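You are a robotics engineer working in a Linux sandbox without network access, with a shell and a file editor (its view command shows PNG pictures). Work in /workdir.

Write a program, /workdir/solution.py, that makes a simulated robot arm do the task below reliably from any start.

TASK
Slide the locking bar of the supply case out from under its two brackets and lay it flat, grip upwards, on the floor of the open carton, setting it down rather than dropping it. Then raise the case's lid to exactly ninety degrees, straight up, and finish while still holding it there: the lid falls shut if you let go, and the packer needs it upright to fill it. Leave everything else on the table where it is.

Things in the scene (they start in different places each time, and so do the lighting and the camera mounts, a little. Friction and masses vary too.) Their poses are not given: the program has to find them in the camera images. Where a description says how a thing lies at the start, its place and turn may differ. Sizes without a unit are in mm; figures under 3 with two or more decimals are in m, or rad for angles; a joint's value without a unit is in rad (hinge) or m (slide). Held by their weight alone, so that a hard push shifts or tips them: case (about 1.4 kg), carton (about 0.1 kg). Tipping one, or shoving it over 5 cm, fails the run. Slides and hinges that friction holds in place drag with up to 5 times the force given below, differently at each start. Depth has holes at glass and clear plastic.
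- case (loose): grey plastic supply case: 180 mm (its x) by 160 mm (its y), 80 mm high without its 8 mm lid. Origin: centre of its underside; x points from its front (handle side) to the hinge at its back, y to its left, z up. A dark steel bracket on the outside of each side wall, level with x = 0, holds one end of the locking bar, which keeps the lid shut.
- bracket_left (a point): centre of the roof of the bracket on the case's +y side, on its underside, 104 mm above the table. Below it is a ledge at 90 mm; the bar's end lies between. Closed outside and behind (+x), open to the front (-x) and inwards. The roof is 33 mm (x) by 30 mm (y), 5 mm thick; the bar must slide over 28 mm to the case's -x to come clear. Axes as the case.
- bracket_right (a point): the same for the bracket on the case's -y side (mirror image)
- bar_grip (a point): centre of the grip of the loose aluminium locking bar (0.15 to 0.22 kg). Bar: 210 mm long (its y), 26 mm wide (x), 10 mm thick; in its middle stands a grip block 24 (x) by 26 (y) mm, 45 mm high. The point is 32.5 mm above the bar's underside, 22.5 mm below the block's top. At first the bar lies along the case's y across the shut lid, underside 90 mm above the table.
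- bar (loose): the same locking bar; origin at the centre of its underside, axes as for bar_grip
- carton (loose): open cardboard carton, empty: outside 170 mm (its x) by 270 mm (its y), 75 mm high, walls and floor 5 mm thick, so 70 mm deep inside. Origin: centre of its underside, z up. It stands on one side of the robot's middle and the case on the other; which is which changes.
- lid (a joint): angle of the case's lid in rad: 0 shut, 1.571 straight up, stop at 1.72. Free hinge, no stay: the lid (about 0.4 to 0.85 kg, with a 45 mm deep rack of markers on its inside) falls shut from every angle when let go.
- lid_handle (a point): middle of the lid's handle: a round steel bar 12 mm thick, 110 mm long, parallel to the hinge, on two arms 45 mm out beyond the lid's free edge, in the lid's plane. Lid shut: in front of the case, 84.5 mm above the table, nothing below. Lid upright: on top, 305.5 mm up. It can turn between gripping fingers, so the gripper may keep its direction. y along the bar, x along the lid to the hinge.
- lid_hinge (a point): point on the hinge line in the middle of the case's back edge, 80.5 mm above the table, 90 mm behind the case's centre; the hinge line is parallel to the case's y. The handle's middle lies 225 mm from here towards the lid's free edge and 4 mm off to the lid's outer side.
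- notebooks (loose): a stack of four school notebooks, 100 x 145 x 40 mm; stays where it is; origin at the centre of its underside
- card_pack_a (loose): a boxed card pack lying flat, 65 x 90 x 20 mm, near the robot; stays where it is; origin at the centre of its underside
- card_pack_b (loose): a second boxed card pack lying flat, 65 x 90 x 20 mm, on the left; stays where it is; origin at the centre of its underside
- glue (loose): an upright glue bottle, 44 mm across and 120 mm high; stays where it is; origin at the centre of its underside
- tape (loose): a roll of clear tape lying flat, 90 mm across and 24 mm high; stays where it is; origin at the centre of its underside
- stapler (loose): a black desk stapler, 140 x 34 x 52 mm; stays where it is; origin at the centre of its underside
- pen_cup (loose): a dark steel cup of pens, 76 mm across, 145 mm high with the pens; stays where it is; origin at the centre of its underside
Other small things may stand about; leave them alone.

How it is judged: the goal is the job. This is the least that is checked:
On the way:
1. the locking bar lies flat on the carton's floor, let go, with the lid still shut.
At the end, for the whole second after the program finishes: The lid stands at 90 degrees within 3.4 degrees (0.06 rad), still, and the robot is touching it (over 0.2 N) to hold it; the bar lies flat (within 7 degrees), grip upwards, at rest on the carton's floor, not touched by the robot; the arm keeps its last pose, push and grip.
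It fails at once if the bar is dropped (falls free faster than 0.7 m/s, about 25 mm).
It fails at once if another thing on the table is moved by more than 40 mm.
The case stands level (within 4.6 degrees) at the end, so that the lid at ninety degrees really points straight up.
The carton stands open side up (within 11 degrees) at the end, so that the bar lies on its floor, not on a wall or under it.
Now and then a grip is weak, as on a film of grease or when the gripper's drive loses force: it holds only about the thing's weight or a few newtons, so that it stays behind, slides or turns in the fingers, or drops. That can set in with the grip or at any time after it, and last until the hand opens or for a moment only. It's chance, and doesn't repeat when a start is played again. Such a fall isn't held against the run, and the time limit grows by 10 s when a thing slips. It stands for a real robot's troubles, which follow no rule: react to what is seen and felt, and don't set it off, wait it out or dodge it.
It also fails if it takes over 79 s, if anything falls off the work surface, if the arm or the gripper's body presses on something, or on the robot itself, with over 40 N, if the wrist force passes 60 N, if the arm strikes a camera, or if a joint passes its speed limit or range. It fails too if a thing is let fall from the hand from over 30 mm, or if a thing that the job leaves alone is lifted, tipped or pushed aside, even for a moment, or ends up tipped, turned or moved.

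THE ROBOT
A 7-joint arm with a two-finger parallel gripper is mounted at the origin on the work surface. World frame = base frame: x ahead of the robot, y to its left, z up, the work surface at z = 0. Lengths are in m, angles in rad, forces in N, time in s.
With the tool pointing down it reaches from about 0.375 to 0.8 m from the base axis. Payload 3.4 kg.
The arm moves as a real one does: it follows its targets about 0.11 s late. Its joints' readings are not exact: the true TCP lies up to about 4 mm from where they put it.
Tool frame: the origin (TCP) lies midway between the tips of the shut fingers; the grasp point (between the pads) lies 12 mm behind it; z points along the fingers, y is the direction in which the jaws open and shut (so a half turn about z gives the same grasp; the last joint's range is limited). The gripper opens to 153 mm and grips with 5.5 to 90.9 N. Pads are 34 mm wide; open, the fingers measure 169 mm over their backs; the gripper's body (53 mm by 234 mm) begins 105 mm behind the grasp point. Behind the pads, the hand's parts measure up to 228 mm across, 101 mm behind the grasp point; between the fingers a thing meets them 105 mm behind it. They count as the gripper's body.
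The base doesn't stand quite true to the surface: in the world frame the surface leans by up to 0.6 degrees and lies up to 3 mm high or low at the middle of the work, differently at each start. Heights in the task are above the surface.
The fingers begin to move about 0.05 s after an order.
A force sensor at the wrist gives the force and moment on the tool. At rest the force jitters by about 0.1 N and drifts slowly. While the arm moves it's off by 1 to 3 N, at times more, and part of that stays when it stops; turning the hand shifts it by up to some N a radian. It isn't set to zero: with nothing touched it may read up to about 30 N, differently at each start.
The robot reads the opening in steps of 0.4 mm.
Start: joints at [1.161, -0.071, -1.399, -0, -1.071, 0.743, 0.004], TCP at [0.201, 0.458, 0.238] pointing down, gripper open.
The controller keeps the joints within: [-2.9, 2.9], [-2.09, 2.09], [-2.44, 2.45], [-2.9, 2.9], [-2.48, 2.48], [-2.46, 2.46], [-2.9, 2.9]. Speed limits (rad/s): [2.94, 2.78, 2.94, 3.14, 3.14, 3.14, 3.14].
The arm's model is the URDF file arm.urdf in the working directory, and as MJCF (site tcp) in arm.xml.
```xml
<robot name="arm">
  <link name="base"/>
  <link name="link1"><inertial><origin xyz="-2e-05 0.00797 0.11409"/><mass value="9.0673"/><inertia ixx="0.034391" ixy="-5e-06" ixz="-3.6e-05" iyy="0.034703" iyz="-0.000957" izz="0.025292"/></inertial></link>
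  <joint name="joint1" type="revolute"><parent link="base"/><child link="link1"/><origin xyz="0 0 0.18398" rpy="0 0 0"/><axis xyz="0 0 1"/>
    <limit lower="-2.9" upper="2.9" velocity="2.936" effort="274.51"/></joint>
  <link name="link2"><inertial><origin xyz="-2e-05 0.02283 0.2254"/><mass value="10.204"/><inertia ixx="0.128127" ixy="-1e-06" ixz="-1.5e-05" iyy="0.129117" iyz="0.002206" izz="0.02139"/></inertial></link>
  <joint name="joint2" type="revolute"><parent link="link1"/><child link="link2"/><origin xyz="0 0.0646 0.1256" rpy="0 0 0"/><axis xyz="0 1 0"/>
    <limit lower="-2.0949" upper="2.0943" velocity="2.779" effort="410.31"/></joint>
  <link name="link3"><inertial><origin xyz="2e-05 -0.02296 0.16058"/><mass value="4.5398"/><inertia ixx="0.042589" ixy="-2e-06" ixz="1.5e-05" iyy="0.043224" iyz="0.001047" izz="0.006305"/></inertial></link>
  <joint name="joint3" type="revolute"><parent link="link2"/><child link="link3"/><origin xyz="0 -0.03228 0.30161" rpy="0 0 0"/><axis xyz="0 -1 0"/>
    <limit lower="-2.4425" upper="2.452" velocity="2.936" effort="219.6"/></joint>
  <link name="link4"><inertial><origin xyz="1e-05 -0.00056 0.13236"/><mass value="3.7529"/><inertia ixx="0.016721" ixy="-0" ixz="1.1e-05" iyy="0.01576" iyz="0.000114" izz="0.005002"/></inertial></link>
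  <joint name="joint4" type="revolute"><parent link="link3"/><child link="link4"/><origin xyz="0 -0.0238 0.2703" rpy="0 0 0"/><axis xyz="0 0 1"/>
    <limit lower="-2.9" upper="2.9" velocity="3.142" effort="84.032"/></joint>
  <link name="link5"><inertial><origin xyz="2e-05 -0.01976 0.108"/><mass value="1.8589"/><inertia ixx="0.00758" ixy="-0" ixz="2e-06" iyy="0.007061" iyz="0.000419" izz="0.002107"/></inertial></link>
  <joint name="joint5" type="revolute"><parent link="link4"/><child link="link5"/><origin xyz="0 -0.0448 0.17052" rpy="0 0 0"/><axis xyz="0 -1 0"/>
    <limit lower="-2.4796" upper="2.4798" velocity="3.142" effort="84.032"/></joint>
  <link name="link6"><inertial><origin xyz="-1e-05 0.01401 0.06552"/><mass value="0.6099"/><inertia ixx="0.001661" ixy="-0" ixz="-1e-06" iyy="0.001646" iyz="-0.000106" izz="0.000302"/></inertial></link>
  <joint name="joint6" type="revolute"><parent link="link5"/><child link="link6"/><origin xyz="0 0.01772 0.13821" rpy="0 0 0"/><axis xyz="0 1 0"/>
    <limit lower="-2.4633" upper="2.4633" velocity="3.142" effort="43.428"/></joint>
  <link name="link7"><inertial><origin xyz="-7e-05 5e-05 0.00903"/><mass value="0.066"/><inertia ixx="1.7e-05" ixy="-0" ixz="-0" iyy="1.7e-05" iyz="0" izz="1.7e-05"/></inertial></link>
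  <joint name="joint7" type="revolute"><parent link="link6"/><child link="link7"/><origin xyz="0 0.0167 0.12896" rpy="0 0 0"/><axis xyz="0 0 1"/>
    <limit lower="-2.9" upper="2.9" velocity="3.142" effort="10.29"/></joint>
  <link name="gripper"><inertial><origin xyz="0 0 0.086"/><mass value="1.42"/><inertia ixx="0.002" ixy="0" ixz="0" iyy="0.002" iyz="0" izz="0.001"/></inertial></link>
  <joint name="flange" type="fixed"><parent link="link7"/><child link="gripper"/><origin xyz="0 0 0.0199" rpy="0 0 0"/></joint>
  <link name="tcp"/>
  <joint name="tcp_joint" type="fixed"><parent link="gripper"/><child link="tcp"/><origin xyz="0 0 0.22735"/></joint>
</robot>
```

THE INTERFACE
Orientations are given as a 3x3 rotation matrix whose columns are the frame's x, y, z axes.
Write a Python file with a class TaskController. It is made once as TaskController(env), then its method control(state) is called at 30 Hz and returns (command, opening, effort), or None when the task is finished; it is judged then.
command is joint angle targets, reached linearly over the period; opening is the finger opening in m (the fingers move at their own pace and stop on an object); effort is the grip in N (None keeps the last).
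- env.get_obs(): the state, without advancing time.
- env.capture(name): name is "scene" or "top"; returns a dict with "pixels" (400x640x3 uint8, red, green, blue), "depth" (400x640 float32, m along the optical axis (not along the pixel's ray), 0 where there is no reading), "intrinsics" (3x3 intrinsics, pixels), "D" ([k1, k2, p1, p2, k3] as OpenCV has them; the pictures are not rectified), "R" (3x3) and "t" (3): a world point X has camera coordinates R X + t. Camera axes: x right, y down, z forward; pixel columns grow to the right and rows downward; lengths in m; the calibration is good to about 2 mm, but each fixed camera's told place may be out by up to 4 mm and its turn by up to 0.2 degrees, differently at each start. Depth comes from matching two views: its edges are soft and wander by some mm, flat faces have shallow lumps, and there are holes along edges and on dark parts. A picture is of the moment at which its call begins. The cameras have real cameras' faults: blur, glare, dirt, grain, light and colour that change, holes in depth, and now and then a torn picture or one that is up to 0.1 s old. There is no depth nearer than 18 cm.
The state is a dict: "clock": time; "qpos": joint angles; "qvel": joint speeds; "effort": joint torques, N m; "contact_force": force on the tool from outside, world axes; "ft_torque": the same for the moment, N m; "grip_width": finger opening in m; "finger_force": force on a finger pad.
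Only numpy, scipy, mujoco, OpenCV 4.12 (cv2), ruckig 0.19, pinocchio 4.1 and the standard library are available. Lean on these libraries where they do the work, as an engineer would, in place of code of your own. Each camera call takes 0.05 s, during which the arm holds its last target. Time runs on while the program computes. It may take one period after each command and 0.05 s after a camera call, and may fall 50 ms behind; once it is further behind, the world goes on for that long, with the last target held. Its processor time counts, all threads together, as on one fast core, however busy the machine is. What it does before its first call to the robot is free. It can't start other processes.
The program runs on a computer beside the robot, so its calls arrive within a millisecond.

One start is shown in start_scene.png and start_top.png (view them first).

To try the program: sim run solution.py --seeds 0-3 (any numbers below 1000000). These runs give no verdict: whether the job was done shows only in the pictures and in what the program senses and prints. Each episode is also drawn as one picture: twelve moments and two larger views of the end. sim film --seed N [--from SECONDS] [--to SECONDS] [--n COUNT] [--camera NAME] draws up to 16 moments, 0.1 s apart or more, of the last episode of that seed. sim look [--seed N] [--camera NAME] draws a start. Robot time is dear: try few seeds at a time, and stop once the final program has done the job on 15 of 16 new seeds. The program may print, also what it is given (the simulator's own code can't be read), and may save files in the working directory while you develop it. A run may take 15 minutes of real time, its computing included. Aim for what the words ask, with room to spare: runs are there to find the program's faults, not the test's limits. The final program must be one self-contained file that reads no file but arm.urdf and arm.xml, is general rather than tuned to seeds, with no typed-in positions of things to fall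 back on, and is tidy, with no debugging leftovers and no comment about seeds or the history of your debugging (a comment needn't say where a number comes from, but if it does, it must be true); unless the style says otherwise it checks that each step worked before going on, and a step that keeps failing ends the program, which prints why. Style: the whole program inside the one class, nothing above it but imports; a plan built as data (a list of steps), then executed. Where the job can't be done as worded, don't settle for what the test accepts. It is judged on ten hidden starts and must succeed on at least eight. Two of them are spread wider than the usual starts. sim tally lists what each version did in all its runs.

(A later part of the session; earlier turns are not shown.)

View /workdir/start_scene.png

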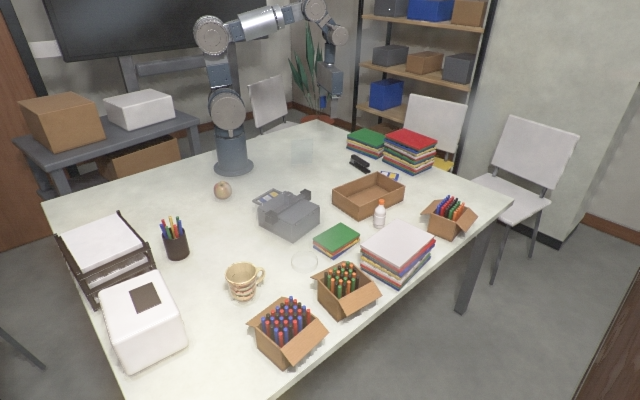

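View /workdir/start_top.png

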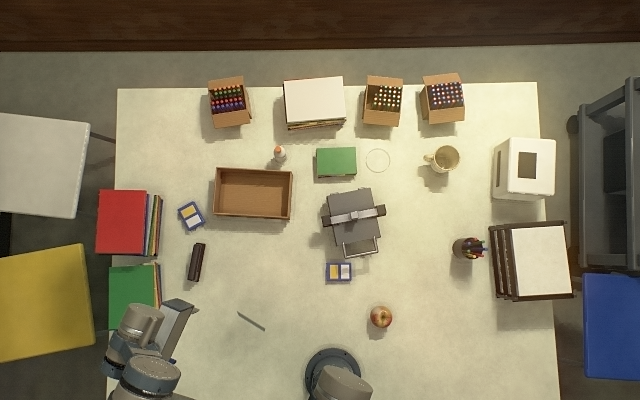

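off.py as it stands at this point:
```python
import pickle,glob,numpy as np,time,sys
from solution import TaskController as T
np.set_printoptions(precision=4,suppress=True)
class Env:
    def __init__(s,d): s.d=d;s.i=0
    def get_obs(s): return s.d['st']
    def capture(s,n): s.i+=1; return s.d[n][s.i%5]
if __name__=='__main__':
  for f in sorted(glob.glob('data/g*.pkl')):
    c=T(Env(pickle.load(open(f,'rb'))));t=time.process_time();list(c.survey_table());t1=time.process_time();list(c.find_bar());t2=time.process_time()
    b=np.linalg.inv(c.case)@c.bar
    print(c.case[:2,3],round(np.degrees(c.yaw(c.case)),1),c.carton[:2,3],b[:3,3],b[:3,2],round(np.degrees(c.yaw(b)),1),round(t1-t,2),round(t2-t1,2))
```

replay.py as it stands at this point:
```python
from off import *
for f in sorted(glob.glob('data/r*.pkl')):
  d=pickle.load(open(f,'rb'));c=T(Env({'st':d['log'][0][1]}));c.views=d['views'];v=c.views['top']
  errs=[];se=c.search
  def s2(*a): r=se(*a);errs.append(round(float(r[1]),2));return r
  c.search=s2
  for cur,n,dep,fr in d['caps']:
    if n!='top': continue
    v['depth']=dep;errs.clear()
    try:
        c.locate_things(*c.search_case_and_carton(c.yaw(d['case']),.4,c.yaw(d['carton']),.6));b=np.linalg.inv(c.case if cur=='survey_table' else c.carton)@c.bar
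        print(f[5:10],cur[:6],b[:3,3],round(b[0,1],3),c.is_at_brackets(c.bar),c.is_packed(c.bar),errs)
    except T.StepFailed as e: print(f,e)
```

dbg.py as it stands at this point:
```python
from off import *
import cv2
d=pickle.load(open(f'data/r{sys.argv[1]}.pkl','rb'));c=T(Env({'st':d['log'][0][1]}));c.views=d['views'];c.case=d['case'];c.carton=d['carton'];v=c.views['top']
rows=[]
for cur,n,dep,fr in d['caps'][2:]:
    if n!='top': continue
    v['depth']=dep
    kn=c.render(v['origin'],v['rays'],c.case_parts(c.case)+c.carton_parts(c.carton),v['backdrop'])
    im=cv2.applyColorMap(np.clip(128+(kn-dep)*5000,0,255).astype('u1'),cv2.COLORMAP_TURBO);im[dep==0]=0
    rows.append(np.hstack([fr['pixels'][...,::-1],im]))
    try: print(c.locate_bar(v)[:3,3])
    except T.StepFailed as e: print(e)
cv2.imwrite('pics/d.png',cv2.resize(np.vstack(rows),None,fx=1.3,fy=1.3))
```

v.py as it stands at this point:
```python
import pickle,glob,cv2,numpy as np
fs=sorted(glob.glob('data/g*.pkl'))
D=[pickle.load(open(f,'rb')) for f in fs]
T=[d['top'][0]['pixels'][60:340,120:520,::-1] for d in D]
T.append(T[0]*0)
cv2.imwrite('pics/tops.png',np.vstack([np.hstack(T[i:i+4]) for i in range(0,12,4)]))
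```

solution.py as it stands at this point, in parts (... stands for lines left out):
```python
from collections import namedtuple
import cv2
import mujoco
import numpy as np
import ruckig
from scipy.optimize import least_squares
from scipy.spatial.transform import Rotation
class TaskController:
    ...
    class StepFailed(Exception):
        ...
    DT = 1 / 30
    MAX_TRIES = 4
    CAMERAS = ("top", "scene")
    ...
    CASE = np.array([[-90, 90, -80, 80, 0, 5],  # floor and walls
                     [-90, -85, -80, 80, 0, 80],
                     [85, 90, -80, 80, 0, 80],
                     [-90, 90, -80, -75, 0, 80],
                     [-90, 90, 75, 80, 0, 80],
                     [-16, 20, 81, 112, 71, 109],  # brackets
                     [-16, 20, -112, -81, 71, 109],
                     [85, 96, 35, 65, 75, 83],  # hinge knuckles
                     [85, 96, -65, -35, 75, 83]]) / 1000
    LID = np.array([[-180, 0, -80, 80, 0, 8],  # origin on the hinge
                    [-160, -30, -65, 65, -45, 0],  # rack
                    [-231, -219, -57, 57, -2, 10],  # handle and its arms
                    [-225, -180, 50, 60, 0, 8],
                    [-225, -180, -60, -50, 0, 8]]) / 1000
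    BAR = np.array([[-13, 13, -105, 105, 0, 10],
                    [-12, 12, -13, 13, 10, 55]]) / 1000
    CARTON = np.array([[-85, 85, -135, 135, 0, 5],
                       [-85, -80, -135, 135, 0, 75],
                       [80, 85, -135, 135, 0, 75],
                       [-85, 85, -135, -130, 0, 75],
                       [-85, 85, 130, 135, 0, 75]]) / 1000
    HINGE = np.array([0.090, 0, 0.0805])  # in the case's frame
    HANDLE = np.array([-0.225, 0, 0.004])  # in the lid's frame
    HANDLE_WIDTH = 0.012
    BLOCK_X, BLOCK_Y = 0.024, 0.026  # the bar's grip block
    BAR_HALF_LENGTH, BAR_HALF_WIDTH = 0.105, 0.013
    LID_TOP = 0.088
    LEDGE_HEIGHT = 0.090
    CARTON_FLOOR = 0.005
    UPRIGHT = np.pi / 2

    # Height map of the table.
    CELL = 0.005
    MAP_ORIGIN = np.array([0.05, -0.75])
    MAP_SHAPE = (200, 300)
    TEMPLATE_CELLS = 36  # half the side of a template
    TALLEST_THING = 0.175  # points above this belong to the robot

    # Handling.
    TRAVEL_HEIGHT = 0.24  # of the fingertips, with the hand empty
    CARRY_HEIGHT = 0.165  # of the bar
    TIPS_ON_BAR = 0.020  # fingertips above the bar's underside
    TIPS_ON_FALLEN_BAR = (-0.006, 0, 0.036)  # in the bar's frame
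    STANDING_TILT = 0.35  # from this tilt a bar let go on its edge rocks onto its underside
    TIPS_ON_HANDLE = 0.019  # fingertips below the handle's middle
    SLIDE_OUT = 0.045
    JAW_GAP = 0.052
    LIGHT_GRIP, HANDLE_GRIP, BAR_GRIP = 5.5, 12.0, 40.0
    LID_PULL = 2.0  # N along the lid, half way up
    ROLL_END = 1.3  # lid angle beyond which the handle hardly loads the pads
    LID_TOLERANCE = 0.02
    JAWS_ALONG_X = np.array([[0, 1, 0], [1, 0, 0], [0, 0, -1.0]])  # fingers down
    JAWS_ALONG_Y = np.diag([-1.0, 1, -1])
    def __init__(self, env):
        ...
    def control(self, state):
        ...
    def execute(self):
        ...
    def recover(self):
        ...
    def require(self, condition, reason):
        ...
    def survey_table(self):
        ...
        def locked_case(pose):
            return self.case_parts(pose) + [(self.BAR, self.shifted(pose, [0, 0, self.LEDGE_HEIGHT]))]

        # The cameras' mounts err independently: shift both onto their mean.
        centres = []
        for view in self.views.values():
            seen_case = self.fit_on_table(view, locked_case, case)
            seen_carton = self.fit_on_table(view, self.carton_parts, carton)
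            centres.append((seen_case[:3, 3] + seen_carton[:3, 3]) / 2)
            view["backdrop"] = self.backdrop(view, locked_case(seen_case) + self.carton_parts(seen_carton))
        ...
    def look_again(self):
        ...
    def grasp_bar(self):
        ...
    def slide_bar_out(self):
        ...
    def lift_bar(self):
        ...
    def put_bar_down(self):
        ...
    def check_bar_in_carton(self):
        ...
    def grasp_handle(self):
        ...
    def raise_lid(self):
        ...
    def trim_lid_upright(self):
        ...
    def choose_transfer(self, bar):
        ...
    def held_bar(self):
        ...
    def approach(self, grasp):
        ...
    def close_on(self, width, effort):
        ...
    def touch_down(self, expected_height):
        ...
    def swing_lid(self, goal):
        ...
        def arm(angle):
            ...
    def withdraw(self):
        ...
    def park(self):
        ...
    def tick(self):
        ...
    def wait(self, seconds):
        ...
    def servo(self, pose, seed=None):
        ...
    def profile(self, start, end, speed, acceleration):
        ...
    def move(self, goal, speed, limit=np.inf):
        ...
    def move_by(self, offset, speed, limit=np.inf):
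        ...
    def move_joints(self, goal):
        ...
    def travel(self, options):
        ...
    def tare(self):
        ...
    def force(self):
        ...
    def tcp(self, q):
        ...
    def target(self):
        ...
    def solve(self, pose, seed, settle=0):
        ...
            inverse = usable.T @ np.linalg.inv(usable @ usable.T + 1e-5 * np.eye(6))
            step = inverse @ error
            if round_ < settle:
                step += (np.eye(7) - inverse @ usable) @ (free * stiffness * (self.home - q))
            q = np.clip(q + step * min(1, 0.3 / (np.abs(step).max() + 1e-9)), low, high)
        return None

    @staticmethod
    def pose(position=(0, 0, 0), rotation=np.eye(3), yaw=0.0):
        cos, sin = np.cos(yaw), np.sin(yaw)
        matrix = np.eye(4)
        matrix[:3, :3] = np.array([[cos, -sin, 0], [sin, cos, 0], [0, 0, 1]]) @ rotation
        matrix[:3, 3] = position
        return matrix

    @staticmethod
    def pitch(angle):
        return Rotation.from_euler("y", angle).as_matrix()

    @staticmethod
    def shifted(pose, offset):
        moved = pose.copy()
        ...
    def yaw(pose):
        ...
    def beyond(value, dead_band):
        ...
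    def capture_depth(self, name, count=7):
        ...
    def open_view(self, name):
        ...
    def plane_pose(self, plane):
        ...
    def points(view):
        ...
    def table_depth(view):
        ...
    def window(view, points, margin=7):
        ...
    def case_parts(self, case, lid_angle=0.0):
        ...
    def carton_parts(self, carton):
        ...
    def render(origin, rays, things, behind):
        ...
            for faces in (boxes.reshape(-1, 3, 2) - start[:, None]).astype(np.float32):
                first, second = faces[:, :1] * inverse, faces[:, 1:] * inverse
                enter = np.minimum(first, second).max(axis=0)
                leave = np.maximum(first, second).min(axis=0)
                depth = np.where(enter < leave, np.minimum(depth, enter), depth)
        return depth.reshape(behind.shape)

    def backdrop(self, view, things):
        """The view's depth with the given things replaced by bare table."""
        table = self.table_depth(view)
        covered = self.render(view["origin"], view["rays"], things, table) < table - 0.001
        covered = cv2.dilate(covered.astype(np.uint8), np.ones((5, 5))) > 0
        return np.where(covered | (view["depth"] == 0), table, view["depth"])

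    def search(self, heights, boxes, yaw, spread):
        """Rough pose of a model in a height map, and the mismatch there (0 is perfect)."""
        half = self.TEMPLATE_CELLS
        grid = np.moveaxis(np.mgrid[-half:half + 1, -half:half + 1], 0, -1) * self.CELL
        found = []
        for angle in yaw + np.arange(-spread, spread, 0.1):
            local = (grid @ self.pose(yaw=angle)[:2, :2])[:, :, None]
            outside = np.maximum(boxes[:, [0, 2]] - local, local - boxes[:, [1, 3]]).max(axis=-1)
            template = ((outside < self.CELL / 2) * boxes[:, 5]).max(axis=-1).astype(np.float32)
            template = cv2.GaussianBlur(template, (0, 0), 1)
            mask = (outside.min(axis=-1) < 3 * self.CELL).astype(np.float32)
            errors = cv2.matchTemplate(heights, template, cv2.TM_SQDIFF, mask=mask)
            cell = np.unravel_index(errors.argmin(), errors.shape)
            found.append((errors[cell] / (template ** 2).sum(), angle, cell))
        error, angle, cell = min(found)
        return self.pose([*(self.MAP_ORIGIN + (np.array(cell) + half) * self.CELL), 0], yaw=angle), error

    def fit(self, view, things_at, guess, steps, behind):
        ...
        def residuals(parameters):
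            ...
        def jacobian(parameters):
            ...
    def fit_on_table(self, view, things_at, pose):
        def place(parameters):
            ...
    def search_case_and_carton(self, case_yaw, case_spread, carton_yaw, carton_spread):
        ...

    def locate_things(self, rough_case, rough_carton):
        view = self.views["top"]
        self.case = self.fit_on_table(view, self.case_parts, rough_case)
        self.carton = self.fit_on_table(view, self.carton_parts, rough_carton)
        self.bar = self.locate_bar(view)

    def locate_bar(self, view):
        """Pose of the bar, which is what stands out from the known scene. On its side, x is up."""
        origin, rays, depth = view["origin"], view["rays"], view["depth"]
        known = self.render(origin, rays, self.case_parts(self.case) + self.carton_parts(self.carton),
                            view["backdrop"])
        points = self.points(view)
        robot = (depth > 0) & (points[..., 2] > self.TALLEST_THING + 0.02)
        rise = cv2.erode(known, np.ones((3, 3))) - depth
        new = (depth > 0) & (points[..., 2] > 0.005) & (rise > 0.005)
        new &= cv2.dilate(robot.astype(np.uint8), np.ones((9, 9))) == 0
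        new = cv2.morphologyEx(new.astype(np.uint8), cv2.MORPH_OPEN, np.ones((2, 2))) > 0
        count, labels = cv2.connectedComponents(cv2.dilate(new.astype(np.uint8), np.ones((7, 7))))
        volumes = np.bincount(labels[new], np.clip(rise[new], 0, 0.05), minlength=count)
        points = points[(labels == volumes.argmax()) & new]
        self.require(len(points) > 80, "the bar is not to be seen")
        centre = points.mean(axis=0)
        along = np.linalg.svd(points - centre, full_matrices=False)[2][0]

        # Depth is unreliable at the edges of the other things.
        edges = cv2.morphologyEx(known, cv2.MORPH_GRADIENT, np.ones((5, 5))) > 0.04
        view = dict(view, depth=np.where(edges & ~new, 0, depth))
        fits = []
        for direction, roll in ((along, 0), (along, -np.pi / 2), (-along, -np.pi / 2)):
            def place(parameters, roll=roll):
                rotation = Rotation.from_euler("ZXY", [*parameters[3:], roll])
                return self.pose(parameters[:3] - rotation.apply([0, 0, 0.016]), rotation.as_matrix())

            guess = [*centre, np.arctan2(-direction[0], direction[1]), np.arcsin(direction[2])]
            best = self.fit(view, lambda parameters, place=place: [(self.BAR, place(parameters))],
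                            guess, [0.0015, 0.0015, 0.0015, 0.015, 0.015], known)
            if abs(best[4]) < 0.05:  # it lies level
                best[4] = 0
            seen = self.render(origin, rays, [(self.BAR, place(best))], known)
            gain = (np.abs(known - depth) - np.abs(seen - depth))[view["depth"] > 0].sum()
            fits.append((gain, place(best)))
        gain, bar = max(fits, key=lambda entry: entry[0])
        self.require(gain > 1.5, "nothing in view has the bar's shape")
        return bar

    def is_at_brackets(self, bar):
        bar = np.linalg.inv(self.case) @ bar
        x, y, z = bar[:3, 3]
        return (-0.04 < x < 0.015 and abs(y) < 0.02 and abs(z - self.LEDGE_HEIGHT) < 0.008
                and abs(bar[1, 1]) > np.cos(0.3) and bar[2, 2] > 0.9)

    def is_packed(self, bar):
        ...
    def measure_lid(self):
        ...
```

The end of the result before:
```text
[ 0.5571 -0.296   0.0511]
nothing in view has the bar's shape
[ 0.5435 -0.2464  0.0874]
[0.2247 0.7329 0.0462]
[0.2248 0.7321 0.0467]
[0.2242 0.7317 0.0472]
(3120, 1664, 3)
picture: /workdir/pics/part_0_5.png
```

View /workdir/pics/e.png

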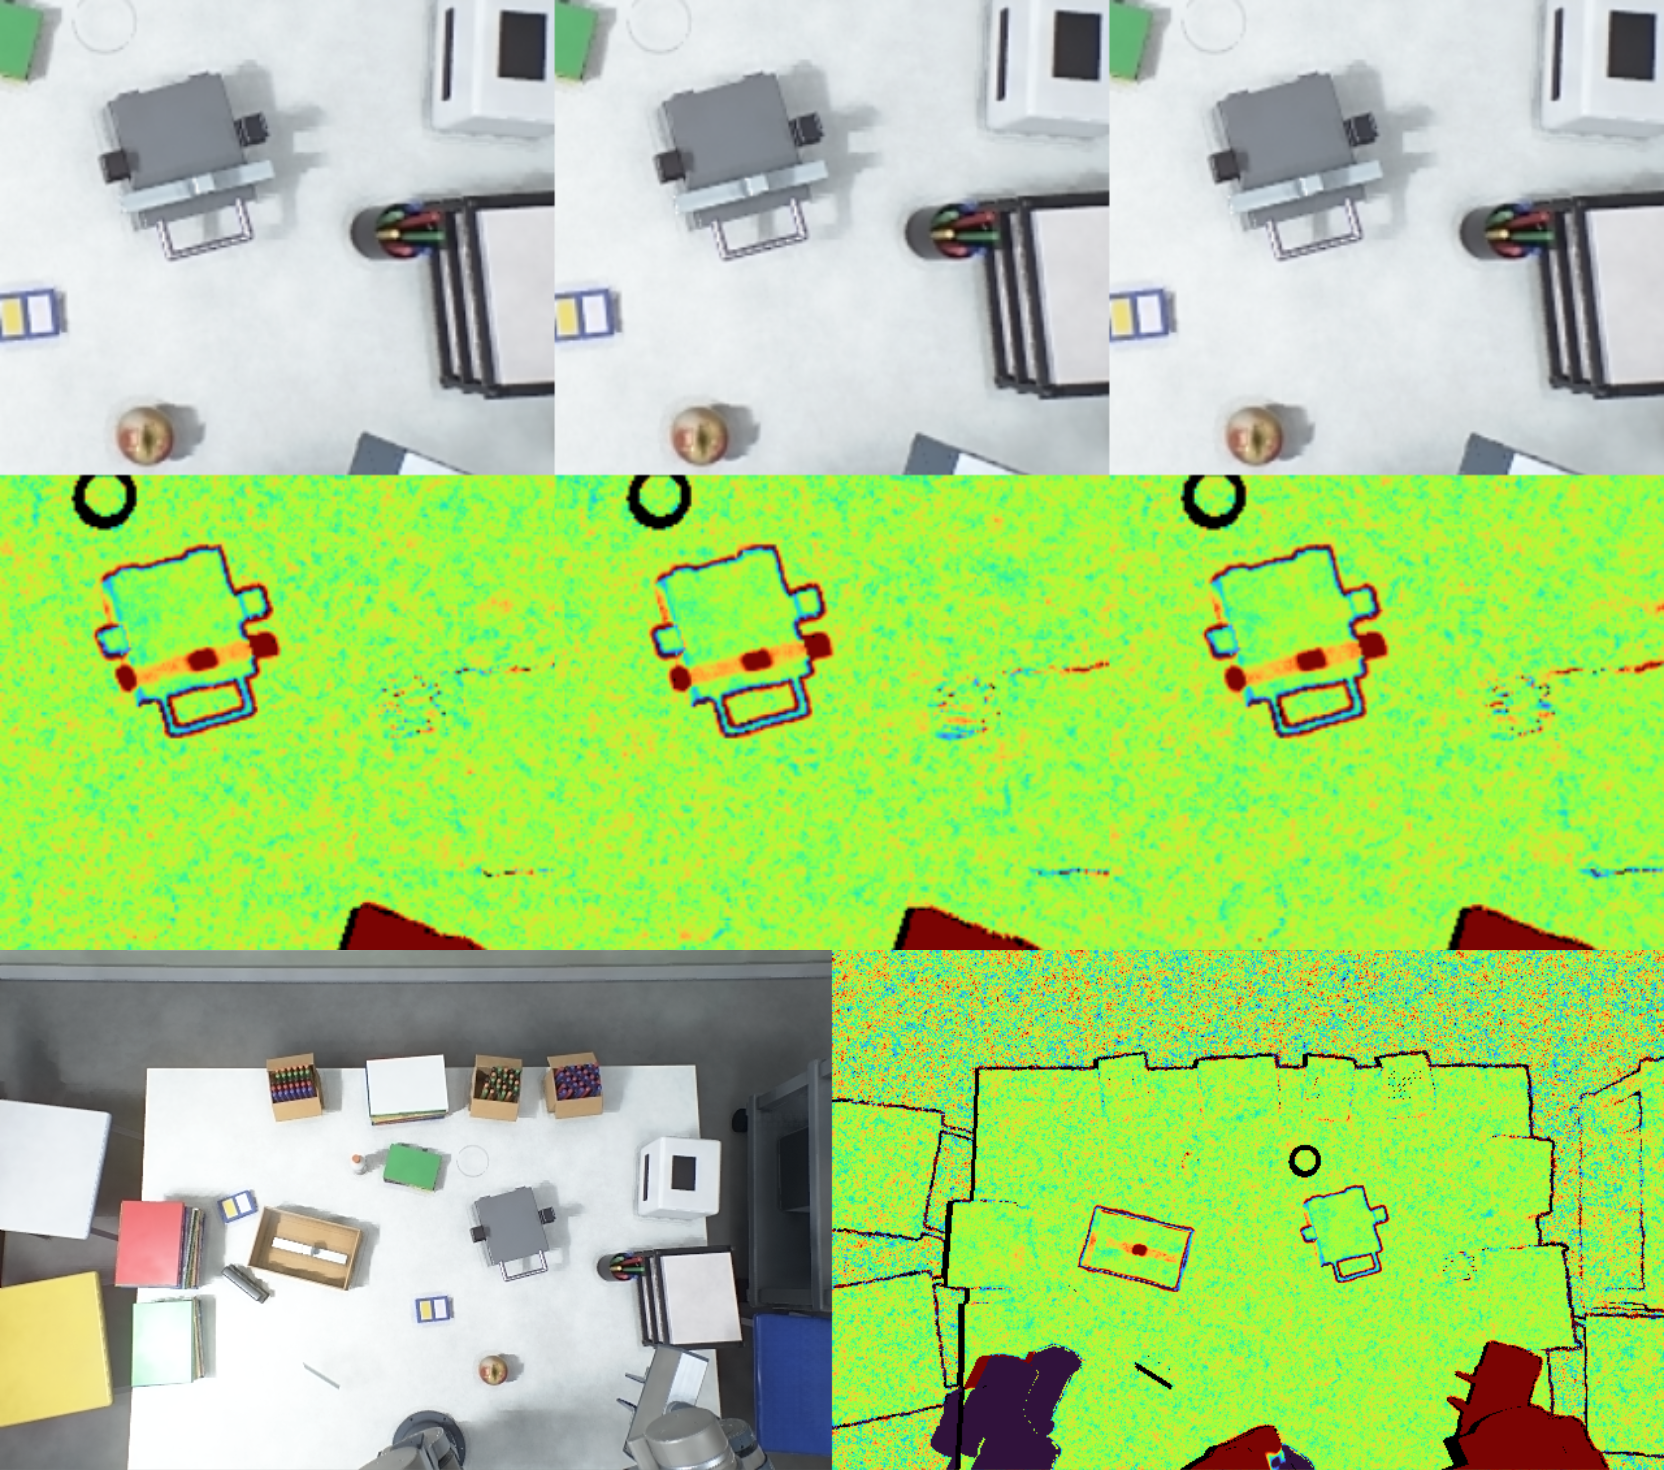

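```bash
cd /workdir; python3 - <<'E'
s=open('solution.py').read()
a=s.index('    def locate_bar');b=s.index('    def is_at_brackets')
s=s[:a]+'''    def find_new_blob(self, view, known):
        """Mask of the bulkiest thing that stands out from the known scene's depth."""
        depth = view["depth"]
        rise = cv2.erode(known, np.ones((3, 3))) - depth
        new = (rise > 0.005) & (self.points(view)[..., 2] > 0.005) & ~self.blind(view) & ~view["unseen"]
        new = cv2.morphologyEx(new.astype(np.uint8), cv2.MORPH_OPEN, np.ones((2, 2)))
        count, labels = cv2.connectedComponents(cv2.dilate(new, np.ones((7, 7))))
        volumes = np.bincount(labels[new > 0], rise[new > 0].clip(0, 0.05), minlength=count)
        return (labels == volumes.argmax()) & (new > 0)

    def locate_bar(self, view):
        """Pose of the bar, wherever it lies. If it lies on its side, its x axis is up."""
        origin, rays, depth = view["origin"], view["rays"], view["depth"]
        known = self.render(origin, rays, self.case_parts(self.case) + self.carton_parts(self.carton),
                            view["backdrop"])
        blob = self.find_new_blob(view, known)
        # Pixels on a soft edge float between the bar and what is behind it.
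        crest = blob & (depth < cv2.erode(np.where(blob, depth, np.inf), np.ones((3, 3))) + 0.008)
        self.require(crest.sum() > 40, "the bar is not to be seen")
        points = self.points(view)[crest]
        along, centre = cv2.fitLine(points.astype(np.float32), cv2.DIST_L1, 0, 1e-4, 1e-4).reshape(2, 3)
        centre = centre + along * np.percentile((points - centre) @ along, [1, 99]).mean()

        edges = cv2.morphologyEx(known, cv2.MORPH_GRADIENT, np.ones((5, 5))) > 0.04
        view = dict(view, depth=np.where(edges & ~blob, 0, depth))
        fits = []
        for direction, roll in ((along, 0), (along, -np.pi / 2), (-along, -np.pi / 2)):
            def place(parameters, roll=roll):
                rotation = Rotation.from_euler("ZXY", [*parameters[3:], roll])
                top_face = [self.BAR_HALF_WIDTH, 0, 0.012] if roll else [0, 0, 0.010]
                return self.pose(parameters[:3] - rotation.apply(top_face), rotation.as_matrix())

            guess = [*centre, np.arctan2(-direction[0], direction[1]), np.arcsin(direction[2])]
            best = self.fit(view, lambda parameters, place=place: [(self.BAR, place(parameters))],
                            guess, [0.0015, 0.0015, 0.0015, 0.015, 0.015], known)
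            if abs(best[4]) < 0.05:  # it lies level
                best[4] = 0
            seen = self.render(origin, rays, [(self.BAR, place(best))], known)
            gain = (np.abs(known - depth) - np.abs(seen - depth))[view["depth"] > 0].sum()
            fits.append((gain / (known - depth)[blob].sum(), place(best)))
        explained, bar = max(fits, key=lambda entry: entry[0])
        self.explained = [round(float(e), 2) for e, _ in fits]
        self.require(explained > 0.4, "nothing in view has the bar's shape")
        return bar

'''+s[b:]
a=s.index('    def backdrop');b=s.index('    def search(')
s=s[:a]+'''    def record_backdrop(self, view, things):
        """Keeps the view's depth without the given things, and where nothing could be seen."""
        table = self.table_depth(view)
        covered = self.render(view["origin"], view["rays"], things, table) < table - 0.001
        covered = cv2.dilate(covered.astype(np.uint8), np.ones((5, 5))) > 0
        view["backdrop"] = np.where(covered | (view["depth"] == 0), table, view["depth"])
        view["unseen"] = self.blind(view) & ~covered

'''+s[b:]
s=s.replace('view["backdrop"] = self.backdrop(view, locked','self.record_backdrop(view, locked')
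s=s.replace('''    @staticmethod
    def table_depth''','''    def blind(self, view):
        """Mask of the pixels without depth, and of those on or beside the robot."""
        holes = view["depth"] == 0
        robot = ~holes & (self.points(view)[..., 2] > self.TALLEST_THING)
        return holes | (cv2.dilate(robot.astype(np.uint8), np.ones((9, 9))) > 0)

    @staticmethod
    def table_depth''')
s=s.replace("TALLEST_THING = 0.175","TALLEST_THING = 0.19")
open('solution.py','w').write(s)
r=open('replay.py').read()
r=r.replace("  errs=[]","  v['depth']=d['caps'][0][2];v['unseen']=c.blind(v)\n  errs=[]").replace(",errs)",",errs,c.explained)")
open('replay.py','w').write(r)
E
cat > syn.py <<'E'
from off import *
import cv2
from scipy.spatial.transform import Rotation as R
rng=np.random.default_rng(1);bad=0;n=0;ex=[]
for f in sorted(glob.glob('data/g*.pkl')):
    c=T(Env(pickle.load(open(f,'rb'))));list(c.survey_table());v=c.views['top'];r2=cv2.resize(v['rays'],None,fx=2,fy=2)
    base=c.render(v['origin'],r2,c.case_parts(c.case)+c.carton_parts(c.carton),cv2.resize(v['backdrop'],None,fx=2,fy=2))
    for where in('table','lid','carton','lean'):
      for side in(0,1):
        z=.013*side;rot=c.pitch(-np.pi/2*side);fl=rng.choice([0,np.pi])
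        if where=='table': b=c.pose([*(c.case[:2,3]*.55+c.carton[:2,3]*.45),z],rot,rng.uniform(-.3,.3)+np.pi/2+fl)
        if where=='lid': b=c.case@c.pose([-.055,rng.uniform(-.03,.03),.088+z],rot,rng.uniform(-.2,.2)+fl)
        if where=='carton': b=c.carton@c.pose([rng.uniform(-.03,.03),rng.uniform(-.02,.02),.005+z],rot,rng.uniform(-.2,.2)+fl)
        if where=='lean': b=c.carton@c.pose(yaw=fl)@c.pose([rng.uniform(-.03,.03),.06,.048+z],R.from_euler('x',.39).as_matrix()@rot)
        d=cv2.GaussianBlur(cv2.resize(c.render(v['origin'],r2,[(c.BAR,b)],base),(640,400),interpolation=cv2.INTER_AREA),(0,0),.9)
        d=d+cv2.GaussianBlur(rng.normal(0,.005,d.shape),(0,0),1)+cv2.GaussianBlur(rng.normal(0,.03,d.shape),(0,0),7)
        v['depth']=d;n+=1
        try:
            e=np.linalg.inv(b)@c.locate_bar(v);p=(e@[0,0,.03,1])[:3]-[0,0,.03];ex.append(max(c.explained))
            if np.linalg.norm(p)>.005 or e[2,2]<.99 or abs(e[1,1])<.995: bad+=1;print(where,side,p,e[2,2],e[1,1],c.explained)
        except T.StepFailed as x: bad+=1;print(where,side,x,c.explained)
print(bad,n,np.sort(ex)[:8])
E
export OPENBLAS_NUM_THREADS=1; python3 replay.py > rp.txt & python3 syn.py; wait; cat rp.txt
```

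```text
table 0 nothing in view has the bar's shape [-0.01, 0.15, 0.12]
1 88 [0.65 0.65 0.66 0.67 0.69 0.69 0.7  0.7 ]
r1560 survey [ 0.0001 -0.0018  0.0889] -0.006 True False [0.02, 0.12] [0.78, 0.13, 0.16]
r1560 check_ [-0.0029  0.004   0.0039] -0.01 False True [0.02, 0.19] [0.82, 0.12, 0.15]
r1567 survey [ 0.0013 -0.0014  0.0906] 0.014 True False [0.02, 0.13] [0.79, 0.15, 0.16]
r1567 check_ [-0.0007  0.0061  0.0042] 0.005 False True [0.02, 0.21] [0.81, 0.13, 0.15]
r1777 survey [ 0.0016 -0.0006  0.0905] 0.024 True False [0.03, 0.09] [0.81, 0.18, 0.2]
r1777 check_ [-0.0013  0.005   0.0048] 0.005 False True [0.02, 0.17] [0.79, 0.14, 0.16]
r1801 survey [0.0014 0.0009 0.0898] -0.012 True False [0.02, 0.11] [0.8, 0.14, 0.18]
r1801 check_ [0.0003 0.0032 0.0049] -0.01 False True [0.02, 0.19] [0.79, 0.15, 0.14]
r2242 survey [-0.001   0.0002  0.0894] -0.025 True False [0.02, 0.1] [0.82, 0.14, 0.16]
r2242 check_ [-0.0012 -0.0027  0.002 ] 0.02 False True [0.02, 0.15] [0.47, 0.07, 0.12]
r2242 look_a [-0.0012 -0.0017  0.0024] 0.013 False True [0.02, 0.15] [0.83, 0.15, 0.2]
r2242 check_ [-0.0016 -0.0022  0.0018] 0.017 False True [0.02, 0.16] [0.85, 0.15, 0.16]
r2312 survey [-0.0001 -0.0007  0.0895] 0.011 True False [0.03, 0.12] [0.82, 0.13, 0.13]
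r2312 look_a [ 0.1466 -0.5547  0.0872] -0.463 False False [0.04, 0.11] [0.71, 0.22, 0.24]
r2312 look_a [ 0.1454 -0.5526  0.0872] -0.463 False False [0.04, 0.11] [0.66, 0.22, 0.22]
r2312 look_a [ 0.1462 -0.553   0.0874] -0.464 False False [0.04, 0.11] [0.77, 0.25, 0.24]
r2312 check_ [-0.0025 -0.0038  0.0026] -0.006 False True [0.02, 0.17] [0.75, 0.11, 0.13]
r2312 look_a [-0.0024 -0.0038  0.0027] -0.004 False True [0.02, 0.17] [0.78, 0.11, 0.14]
r2312 look_a [-0.0028 -0.0045  0.0029] -0.017 False True [0.02, 0.18] [0.78, 0.11, 0.12]
r2314 survey [ 0.     -0.0007  0.0895] 0.013 True False [0.03, 0.11] [0.82, 0.13, 0.14]
r2314 check_ [ 0.0006 -0.0033  0.0023] 0.007 False True [0.02, 0.17] [0.77, 0.09, 0.1]
r2600 survey [ 0.0019 -0.0002  0.0879] 0.018 True False [0.02, 0.1] [0.78, 0.13, 0.16]
r2600 look_a [-0.0104  0.2985  0.0005] 0.023 False False [0.02, 0.1] [0.87, 0.14, 0.18]
r2600 check_ [-0.001  -0.0024  0.004 ] -0.007 False True [0.01, 0.17] [0.8, 0.14, 0.14]
r2601 survey [0.0018 0.0001 0.0876] 0.022 True False [0.02, 0.1] [0.77, 0.12, 0.16]
r2601 check_ [-0.0059  0.0005  0.0042] -0.014 False True [0.02, 0.16] [0.79, 0.12, 0.15]
r2651 survey [ 0.0009 -0.001   0.0894] 0.009 True False [0.03, 0.11] [0.8, 0.15, 0.14]
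r2651 check_ [-0.0017  0.0055  0.0042] 0.008 False True [0.02, 0.17] [0.81, 0.15, 0.13]
r2783 survey [ 0.002  -0.0007  0.0884] 0.022 True False [0.02, 0.13] [0.83, 0.14, 0.21]
r2783 check_ [-0.0026 -0.0011  0.0038] 0.011 False True [0.01, 0.19] [0.82, 0.13, 0.15]
r2783 check_ [-0.0026 -0.0007  0.0045] 0.017 False True [0.02, 0.2] [0.81, 0.14, 0.15]
r2786 survey [ 0.0022 -0.0007  0.0887] 0.032 True False [0.02, 0.12] [0.82, 0.14, 0.2]
r2786 check_ [-0.0025 -0.0014  0.0051] 0.024 False True [0.02, 0.21] [0.79, 0.14, 0.15]
r2990 survey [0.0012 0.0004 0.0902] -0.025 True False [0.03, 0.09] [0.82, 0.17, 0.18]
r2990 check_ [-0.0022 -0.0031  0.0043] 0.012 False True [0.02, 0.18] [0.78, 0.13, 0.14]
r3055 survey [0.0005 0.0016 0.0881] 0.013 True False [0.03, 0.09] [0.82, 0.14, 0.16]
r3055 look_a [0.0129 0.0013 0.0045] 0.032 False True [0.02, 0.18] [0.76, 0.15, 0.2]
r3055 check_ [0.0132 0.0014 0.0047] 0.029 False True [0.02, 0.17] [0.76, 0.14, 0.21]
r3058 survey [0.0009 0.0011 0.0876] 0.018 True False [0.03, 0.1] [0.8, 0.15, 0.13]
r3058 check_ [-0.0066  0.0006  0.0047] 0.023 False True [0.02, 0.16] [0.79, 0.14, 0.17]
```

```bash
cd /workdir; unset OPENBLAS_NUM_THREADS; sed -i 's/explained > 0.4/explained > 0.35/' solution.py; cat >> inj.py <<'E'
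MODES={23:'lift',18:'topple_lid',16:'topple_carton'}
_I=TaskController
class TaskController(_I):
    def knock(s):
        s.done=True; s.held_width=None; s.opening=0.045
        yield from s.wait(.3)
        yield from s.move_by([0,0,.027],.1)
        j=s.target()[:3,1]; j=j*-np.sign(j[0])
        yield from s.move_by(j*.055,.08)
        raise s.StepFailed('knocked over on purpose')
    def lift_bar(s):
        if s.mode=='topple_lid' and not s.done: yield from s.knock()
        yield from super().lift_bar()
    def touch_down(s,h):
        if s.mode=='topple_carton' and not s.done:
            yield from s.move_by([0,0,h+.004-s.target()[2,3]],.12)
            yield from s.knock()
        yield from super().touch_down(h)
E
cat solution.py tail.py inj.py > devi.py;  sim run devi.py --seeds 5,6,8
```

```text
seed 5: ran (49.92 s, 1.87 s of it while the program computed)
  peaks (forces smoothed over 0.04 s; joint_speed as a share of its limit): {'wrist_N': 8.86, 'joint_speed': 0.49}
  printed:
    inject lift
    13.3 s, put_bar_down: it slipped out of the fingers
    bar in carton frame [ 0.1455 -0.5509  0.0871] ez [0. 0. 1.] ey [-0.463   0.8863  0.    ]
    bar in carton frame [-0.0031 -0.0048  0.0021] ez [0. 0. 1.] ey [0.0006 1.     0.    ]
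    lid slide,seen [0.0011 1.5575] felt 1.5657 hand z 0.2955 w 0.01176
    Done after 48.6 s, lid at 89.5 degrees.
    WEAK (11.2, 'lift_bar') (13.2, 'put_bar_down') 61
    survey_table@0.0 grasp_bar@1.9 slide_bar_out@7.9 lift_bar@9.8 put_bar_down@11.5 look_again@14.3 grasp_bar@17.0 lift_bar@22.4 put_bar_down@24.2 check_bar_in_carton@32.7 grasp_handle@35.4 raise_lid@41.7 trim_lid_upright@47.9
    tag 2313 case [ 0.5945 -0.2313] 0.26 carton [0.5436 0.3255] -0.26
seed 6: ran (36.66 s, 1.51 s of it while the program computed)
  peaks (forces smoothed over 0.04 s; joint_speed as a share of its limit): {'wrist_N': 5.92, 'joint_speed': 0.48}
  printed:
    inject topple_carton
    17.0 s, put_bar_down: knocked over on purpose
    bar in carton frame [-0.0023  0.0048  0.0037] ez [0. 0. 1.] ey [-0.0145  0.9999  0.    ]
    bar in carton frame [-0.0026  0.0061  0.0047] ez [0. 0. 1.] ey [-0.0149  0.9999  0.    ]
    lid slide,seen [0.0021 1.5515] felt 1.5599 hand z 0.2961 w 0.01176
    Done after 35.4 s, lid at 89.1 degrees.
    survey_table@0.0 grasp_bar@1.6 slide_bar_out@7.2 lift_bar@8.9 put_bar_down@10.6 look_again@18.5 check_bar_in_carton@21.2 grasp_handle@22.0 raise_lid@28.5 trim_lid_upright@34.6
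    tag 1562 case [0.6097 0.1562] -0.53 carton [ 0.4808 -0.2457] -0.09
seed 8: ran (47.92 s, 1.9 s of it while the program computed)
  peaks (forces smoothed over 0.04 s; joint_speed as a share of its limit): {'wrist_N': 8.38, 'joint_speed': 0.48}
  printed:
    inject topple_lid
    12.2 s, lift_bar: knocked over on purpose
    bar in carton frame [-0.1453  0.3611  0.0869] ez [0. 0. 1.] ey [-0.0999  0.995   0.    ]
    bar in carton frame [-0.0013  0.001   0.0052] ez [0. 0. 1.] ey [-0.0041  1.      0.    ]
    lid slide,seen [-0.0007  1.5698] felt 1.5715 hand z 0.2838 w 0.010976
    Done after 46.6 s, lid at 90.0 degrees.
    survey_table@0.0 grasp_bar@2.0 slide_bar_out@8.3 lift_bar@10.2 look_again@13.4 grasp_bar@15.5 lift_bar@21.5 put_bar_down@23.2 check_bar_in_carton@31.2 grasp_handle@33.7 raise_lid@39.7 trim_lid_upright@45.8
    tag 1800 case [0.5244 0.18  ] 0.03 carton [ 0.5769 -0.1926] -0.08
seed 5 drawn, picture: /workdir/pics/film_31_5.png
seed 6 drawn, picture: /workdir/pics/film_31_6.png
seed 8 drawn, picture: /workdir/pics/film_31_8.png
3 run
```

```bash
cd /workdir; cat > inj2.py <<'E'
_Dev = TaskController
class TaskController(_Dev):
    done=False
    def put_bar_down(s):
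        if not s.done:
            s.done=True
            if s.carton[0,3]>.6: base=s.carton@s.pose([-.02,0,.09])
            else: base=s.pose([.47,-0.02,.07],yaw=np.pi/2*np.sign(s.case[1,3]))
            g=[base@s.pose(rotation=s.pitch(a))@s.pose(yaw=t)@s.transfer.hand for t in(0,np.pi) for a in(-.95,)]
            k=yield from s.travel([s.shifted(x,[0,0,.12]) for x in g])
            yield from s.move(s.shifted(g[k],[0,0,.02]),.15)
            s.held_width=None; s.opening=0.12
            yield from s.wait(.6)
            raise s.StepFailed('dropped on purpose')
        yield from super().put_bar_down()
E
cat solution.py tail.py inj2.py > devi.py;  sim run devi.py --seeds 8,9
```

```text
seed 8: ran (51.93 s, 1.62 s of it while the program computed)
  peaks (forces smoothed over 0.04 s; joint_speed as a share of its limit): {'wrist_N': 13.64, 'joint_speed': 0.49}
  printed:
    14.4 s, put_bar_down: dropped on purpose
    bar in carton frame [-0.1115  0.1683  0.014 ] ez [0.1404 0.0252 0.9898] ey [ 0.9742  0.1749 -0.1426]
    bar in carton frame [0.0022 0.0025 0.0051] ez [0. 0. 1.] ey [-0.007  1.     0.   ]
    lid slide,seen [-0.0016  1.5698] felt 1.5753 hand z 0.2839 w 0.010976
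    Done after 50.6 s, lid at 90.1 degrees.
    survey_table@0.0 grasp_bar@1.7 slide_bar_out@7.5 lift_bar@9.4 put_bar_down@11.2 look_again@15.7 grasp_bar@18.6 lift_bar@24.5 put_bar_down@26.9 check_bar_in_carton@35.2 grasp_handle@37.8 raise_lid@43.8 trim_lid_upright@49.9
    tag 1801 case [0.5245 0.1801] 0.02 carton [ 0.5768 -0.1929] -0.07
seed 9: ran (33.46 s, 1.71 s of it while the program computed)
  peaks (forces smoothed over 0.04 s; joint_speed as a share of its limit): {'wrist_N': 7.54, 'joint_speed': 0.49}
  printed:
    14.5 s, put_bar_down: dropped on purpose
    bar in carton frame [-0.0436 -0.0069  0.0027] ez [0. 0. 1.] ey [0.0249 0.9997 0.    ]
    bar in carton frame [-0.0431 -0.0065  0.0027] ez [0. 0. 1.] ey [0.0044 1.     0.    ]
    lid slide,seen [0.0016 1.5617] felt 1.5611 hand z 0.2959 w 0.01176
    Done after 32.2 s, lid at 89.5 degrees.
    survey_table@0.0 grasp_bar@1.7 slide_bar_out@7.8 lift_bar@9.6 put_bar_down@11.3 look_again@15.7 check_bar_in_carton@18.5 grasp_handle@19.3 raise_lid@25.3 trim_lid_upright@31.4
    tag 2242 case [ 0.5837 -0.2242] -0.19 carton [0.6377 0.2216] 0.24
seed 8 drawn, picture: /workdir/pics/film_33_8.png
seed 9 drawn, picture: /workdir/pics/film_33_9.png
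2 run
```

```bash
cd /workdir; cat > inj2.py <<'E'
_Dev = TaskController
class TaskController(_Dev):
    done=False
    def choose_transfer(s,bar):
        t=super().choose_transfer(bar)
        return t if s.done else t._replace(hand=s.pose([0,0,.03],s.JAWS_ALONG_Y),width=.026)
    def put_bar_down(s):
        if not s.done:
            s.done=True
            base=s.case@s.pose([0,0,.105],s.pitch(1.2),-np.sign(s.case[1,3])*np.pi/2)
            g=[base@s.pose(yaw=t)@s.transfer.hand for t in(0,np.pi)]
            k=yield from s.travel([s.shifted(x,[0,0,.1]) for x in g])
            yield from s.move(s.shifted(g[k],[0,0,.005]),.15)
            s.held_width=None
            raise s.StepFailed('laid on its side on purpose')
        yield from super().put_bar_down()
E
cat solution.py tail.py inj2.py > devi.py;  sim run devi.py --seeds 8,9; sim film --seed 9 --from 15 --to 50 --n 16
```

```text
seed 8: ran (68.88 s, 1.74 s of it while the program computed)
  peaks (forces smoothed over 0.04 s; joint_speed as a share of its limit): {'wrist_N': 7.07, 'joint_speed': 0.48}
  printed:
    13.2 s, put_bar_down: laid on its side on purpose
    bar in carton frame [-0.0759  0.3625  0.0982] ez [ 0.1122 -0.9937  0.    ] ey [-0.9937 -0.1122 -0.    ]
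    bar in carton frame [-0.0785  0.3694  0.0885] ez [0. 0. 1.] ey [0.9944 0.1058 0.    ]
    35.6 s, check_bar_in_carton: the bar does not lie grip upwards on the carton's floor
    bar in carton frame [0.0035 0.0016 0.0038] ez [0. 0. 1.] ey [-0.0039  1.      0.    ]
    lid slide,seen [-0.0013  1.5652] felt 1.5735 hand z 0.2838 w 0.010976
    Done after 67.6 s, lid at 89.9 degrees.
    WEAK (23.9, 'lift_bar') (24.0, 'lift_bar') 2
    survey_table@0.0 grasp_bar@1.6 slide_bar_out@7.1 lift_bar@9.0 put_bar_down@10.7 look_again@14.4 grasp_bar@17.2 lift_bar@22.8 put_bar_down@24.5 check_bar_in_carton@33.6 grasp_bar@36.8 lift_bar@42.3 put_bar_down@44.1 check_bar_in_carton@52.2 grasp_handle@54.7 raise_lid@60.7 trim_lid_upright@66.8
    tag 1800 case [0.5244 0.18  ] 0.03 carton [ 0.5767 -0.1924] -0.07
seed 9: ran (73.08 s, 2.27 s of it while the program computed)
  peaks (forces smoothed over 0.04 s; joint_speed as a share of its limit): {'wrist_N': 7.2, 'joint_speed': 0.49}
  printed:
    13.9 s, put_bar_down: laid on its side on purpose
    17.1 s, look_again: nothing in view has the bar's shape
    bar in carton frame [-0.1558 -0.4174  0.0984] ez [0.4042 0.9147 0.    ] ey [ 0.9147 -0.4042 -0.    ]
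    bar in carton frame [-0.1563 -0.4143  0.0864] ez [0. 0. 1.] ey [ 0.9141 -0.4055  0.    ]
    38.8 s, check_bar_in_carton: the bar does not lie grip upwards on the carton's floor
    bar in carton frame [ 0.0005 -0.0013  0.0029] ez [0. 0. 1.] ey [0.016  0.9999 0.    ]
    lid slide,seen [0.0021 1.5623] felt 1.5594 hand z 0.2959 w 0.01176
    Done after 71.8 s, lid at 89.4 degrees.
    survey_table@0.0 grasp_bar@1.8 slide_bar_out@7.8 lift_bar@9.6 put_bar_down@11.4 look_again@15.1 look_again@18.4 grasp_bar@19.5 lift_bar@25.1 put_bar_down@26.8 check_bar_in_carton@36.9 grasp_bar@40.1 lift_bar@45.6 put_bar_down@47.3 check_bar_in_carton@56.0 grasp_handle@58.5 raise_lid@64.9 trim_lid_upright@71.0
    tag 2245 case [ 0.5837 -0.2245] -0.19 carton [0.6379 0.2221] 0.24
seed 8 drawn, picture: /workdir/pics/film_35_8.png
seed 9 drawn, picture: /workdir/pics/film_35_9.png
2 run
picture: /workdir/pics/part_1_9.png
```

View /workdir/pics/part_1_9.png

```bash
cd /workdir; OPENBLAS_NUM_THREADS=1 python3 replay.py | grep -E "2245|1800"; python3 dbg.py 2245; python3 - <<'E'
import cv2,numpy as np
im=cv2.imread('/workdir/pics/d.png');h=520
R=[np.hstack([im[i*h+220:i*h+360,440:600],im[i*h+220:i*h+360,1272:1432]]) for i in range(2)]
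cv2.imwrite('/workdir/pics/e.png',cv2.resize(np.vstack(R),None,fx=3,fy=3,interpolation=0))
E
```

View /workdir/pics/e.png

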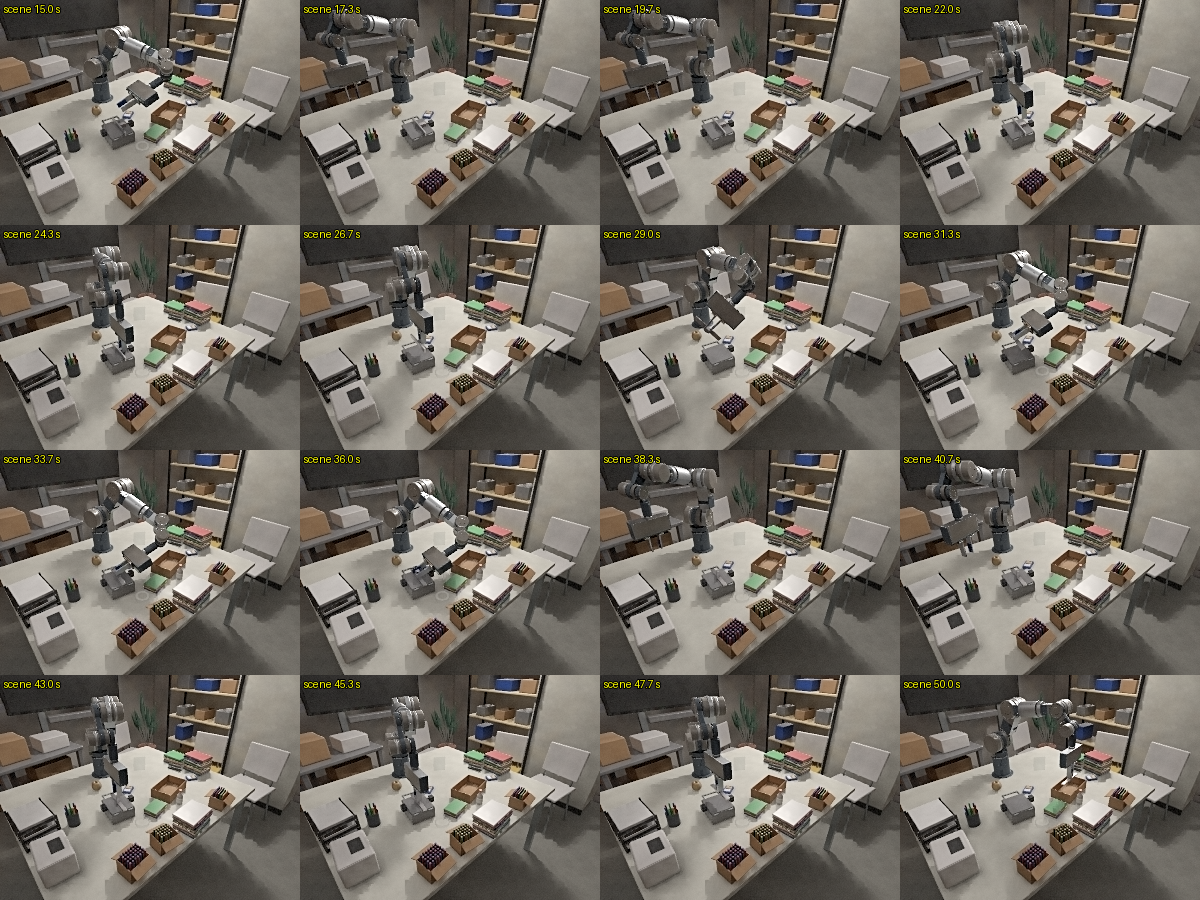

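```text
r1800 survey [0.0015 0.0009 0.0895] -0.014 True False [0.02, 0.11] [0.84, 0.13, 0.19]
r1800 look_a [-0.0763  0.3623  0.0987] -0.993 False False [0.02, 0.1] [0.05, 0.3, 0.57]
r1800 check_ [-0.0783  0.3694  0.0882] 0.994 False False [0.04, 0.11] [0.68, 0.21, 0.2]
r1800 check_ [0.0035 0.0015 0.0037] -0.005 False True [0.02, 0.18] [0.8, 0.15, 0.14]
r2245 survey [-0.001   0.0001  0.0898] -0.016 True False [0.02, 0.09] [0.82, 0.14, 0.17]
data/r2245.pkl nothing in view has the bar's shape
r2245 look_a [-0.1559 -0.4173  0.0983] 0.915 False False [0.02, 0.1] [0.12, 0.62, 0.32]
r2245 check_ [-0.1564 -0.4142  0.0865] 0.914 False False [0.03, 0.09] [0.67, 0.24, 0.26]
r2245 check_ [ 0.0004 -0.0014  0.0029] 0.016 False True [0.02, 0.16] [0.82, 0.14, 0.18]
nothing in view has the bar's shape
[ 0.5838 -0.2201  0.0982]
[ 0.5834 -0.2179  0.0863]
[0.6387 0.2208 0.0029]
```

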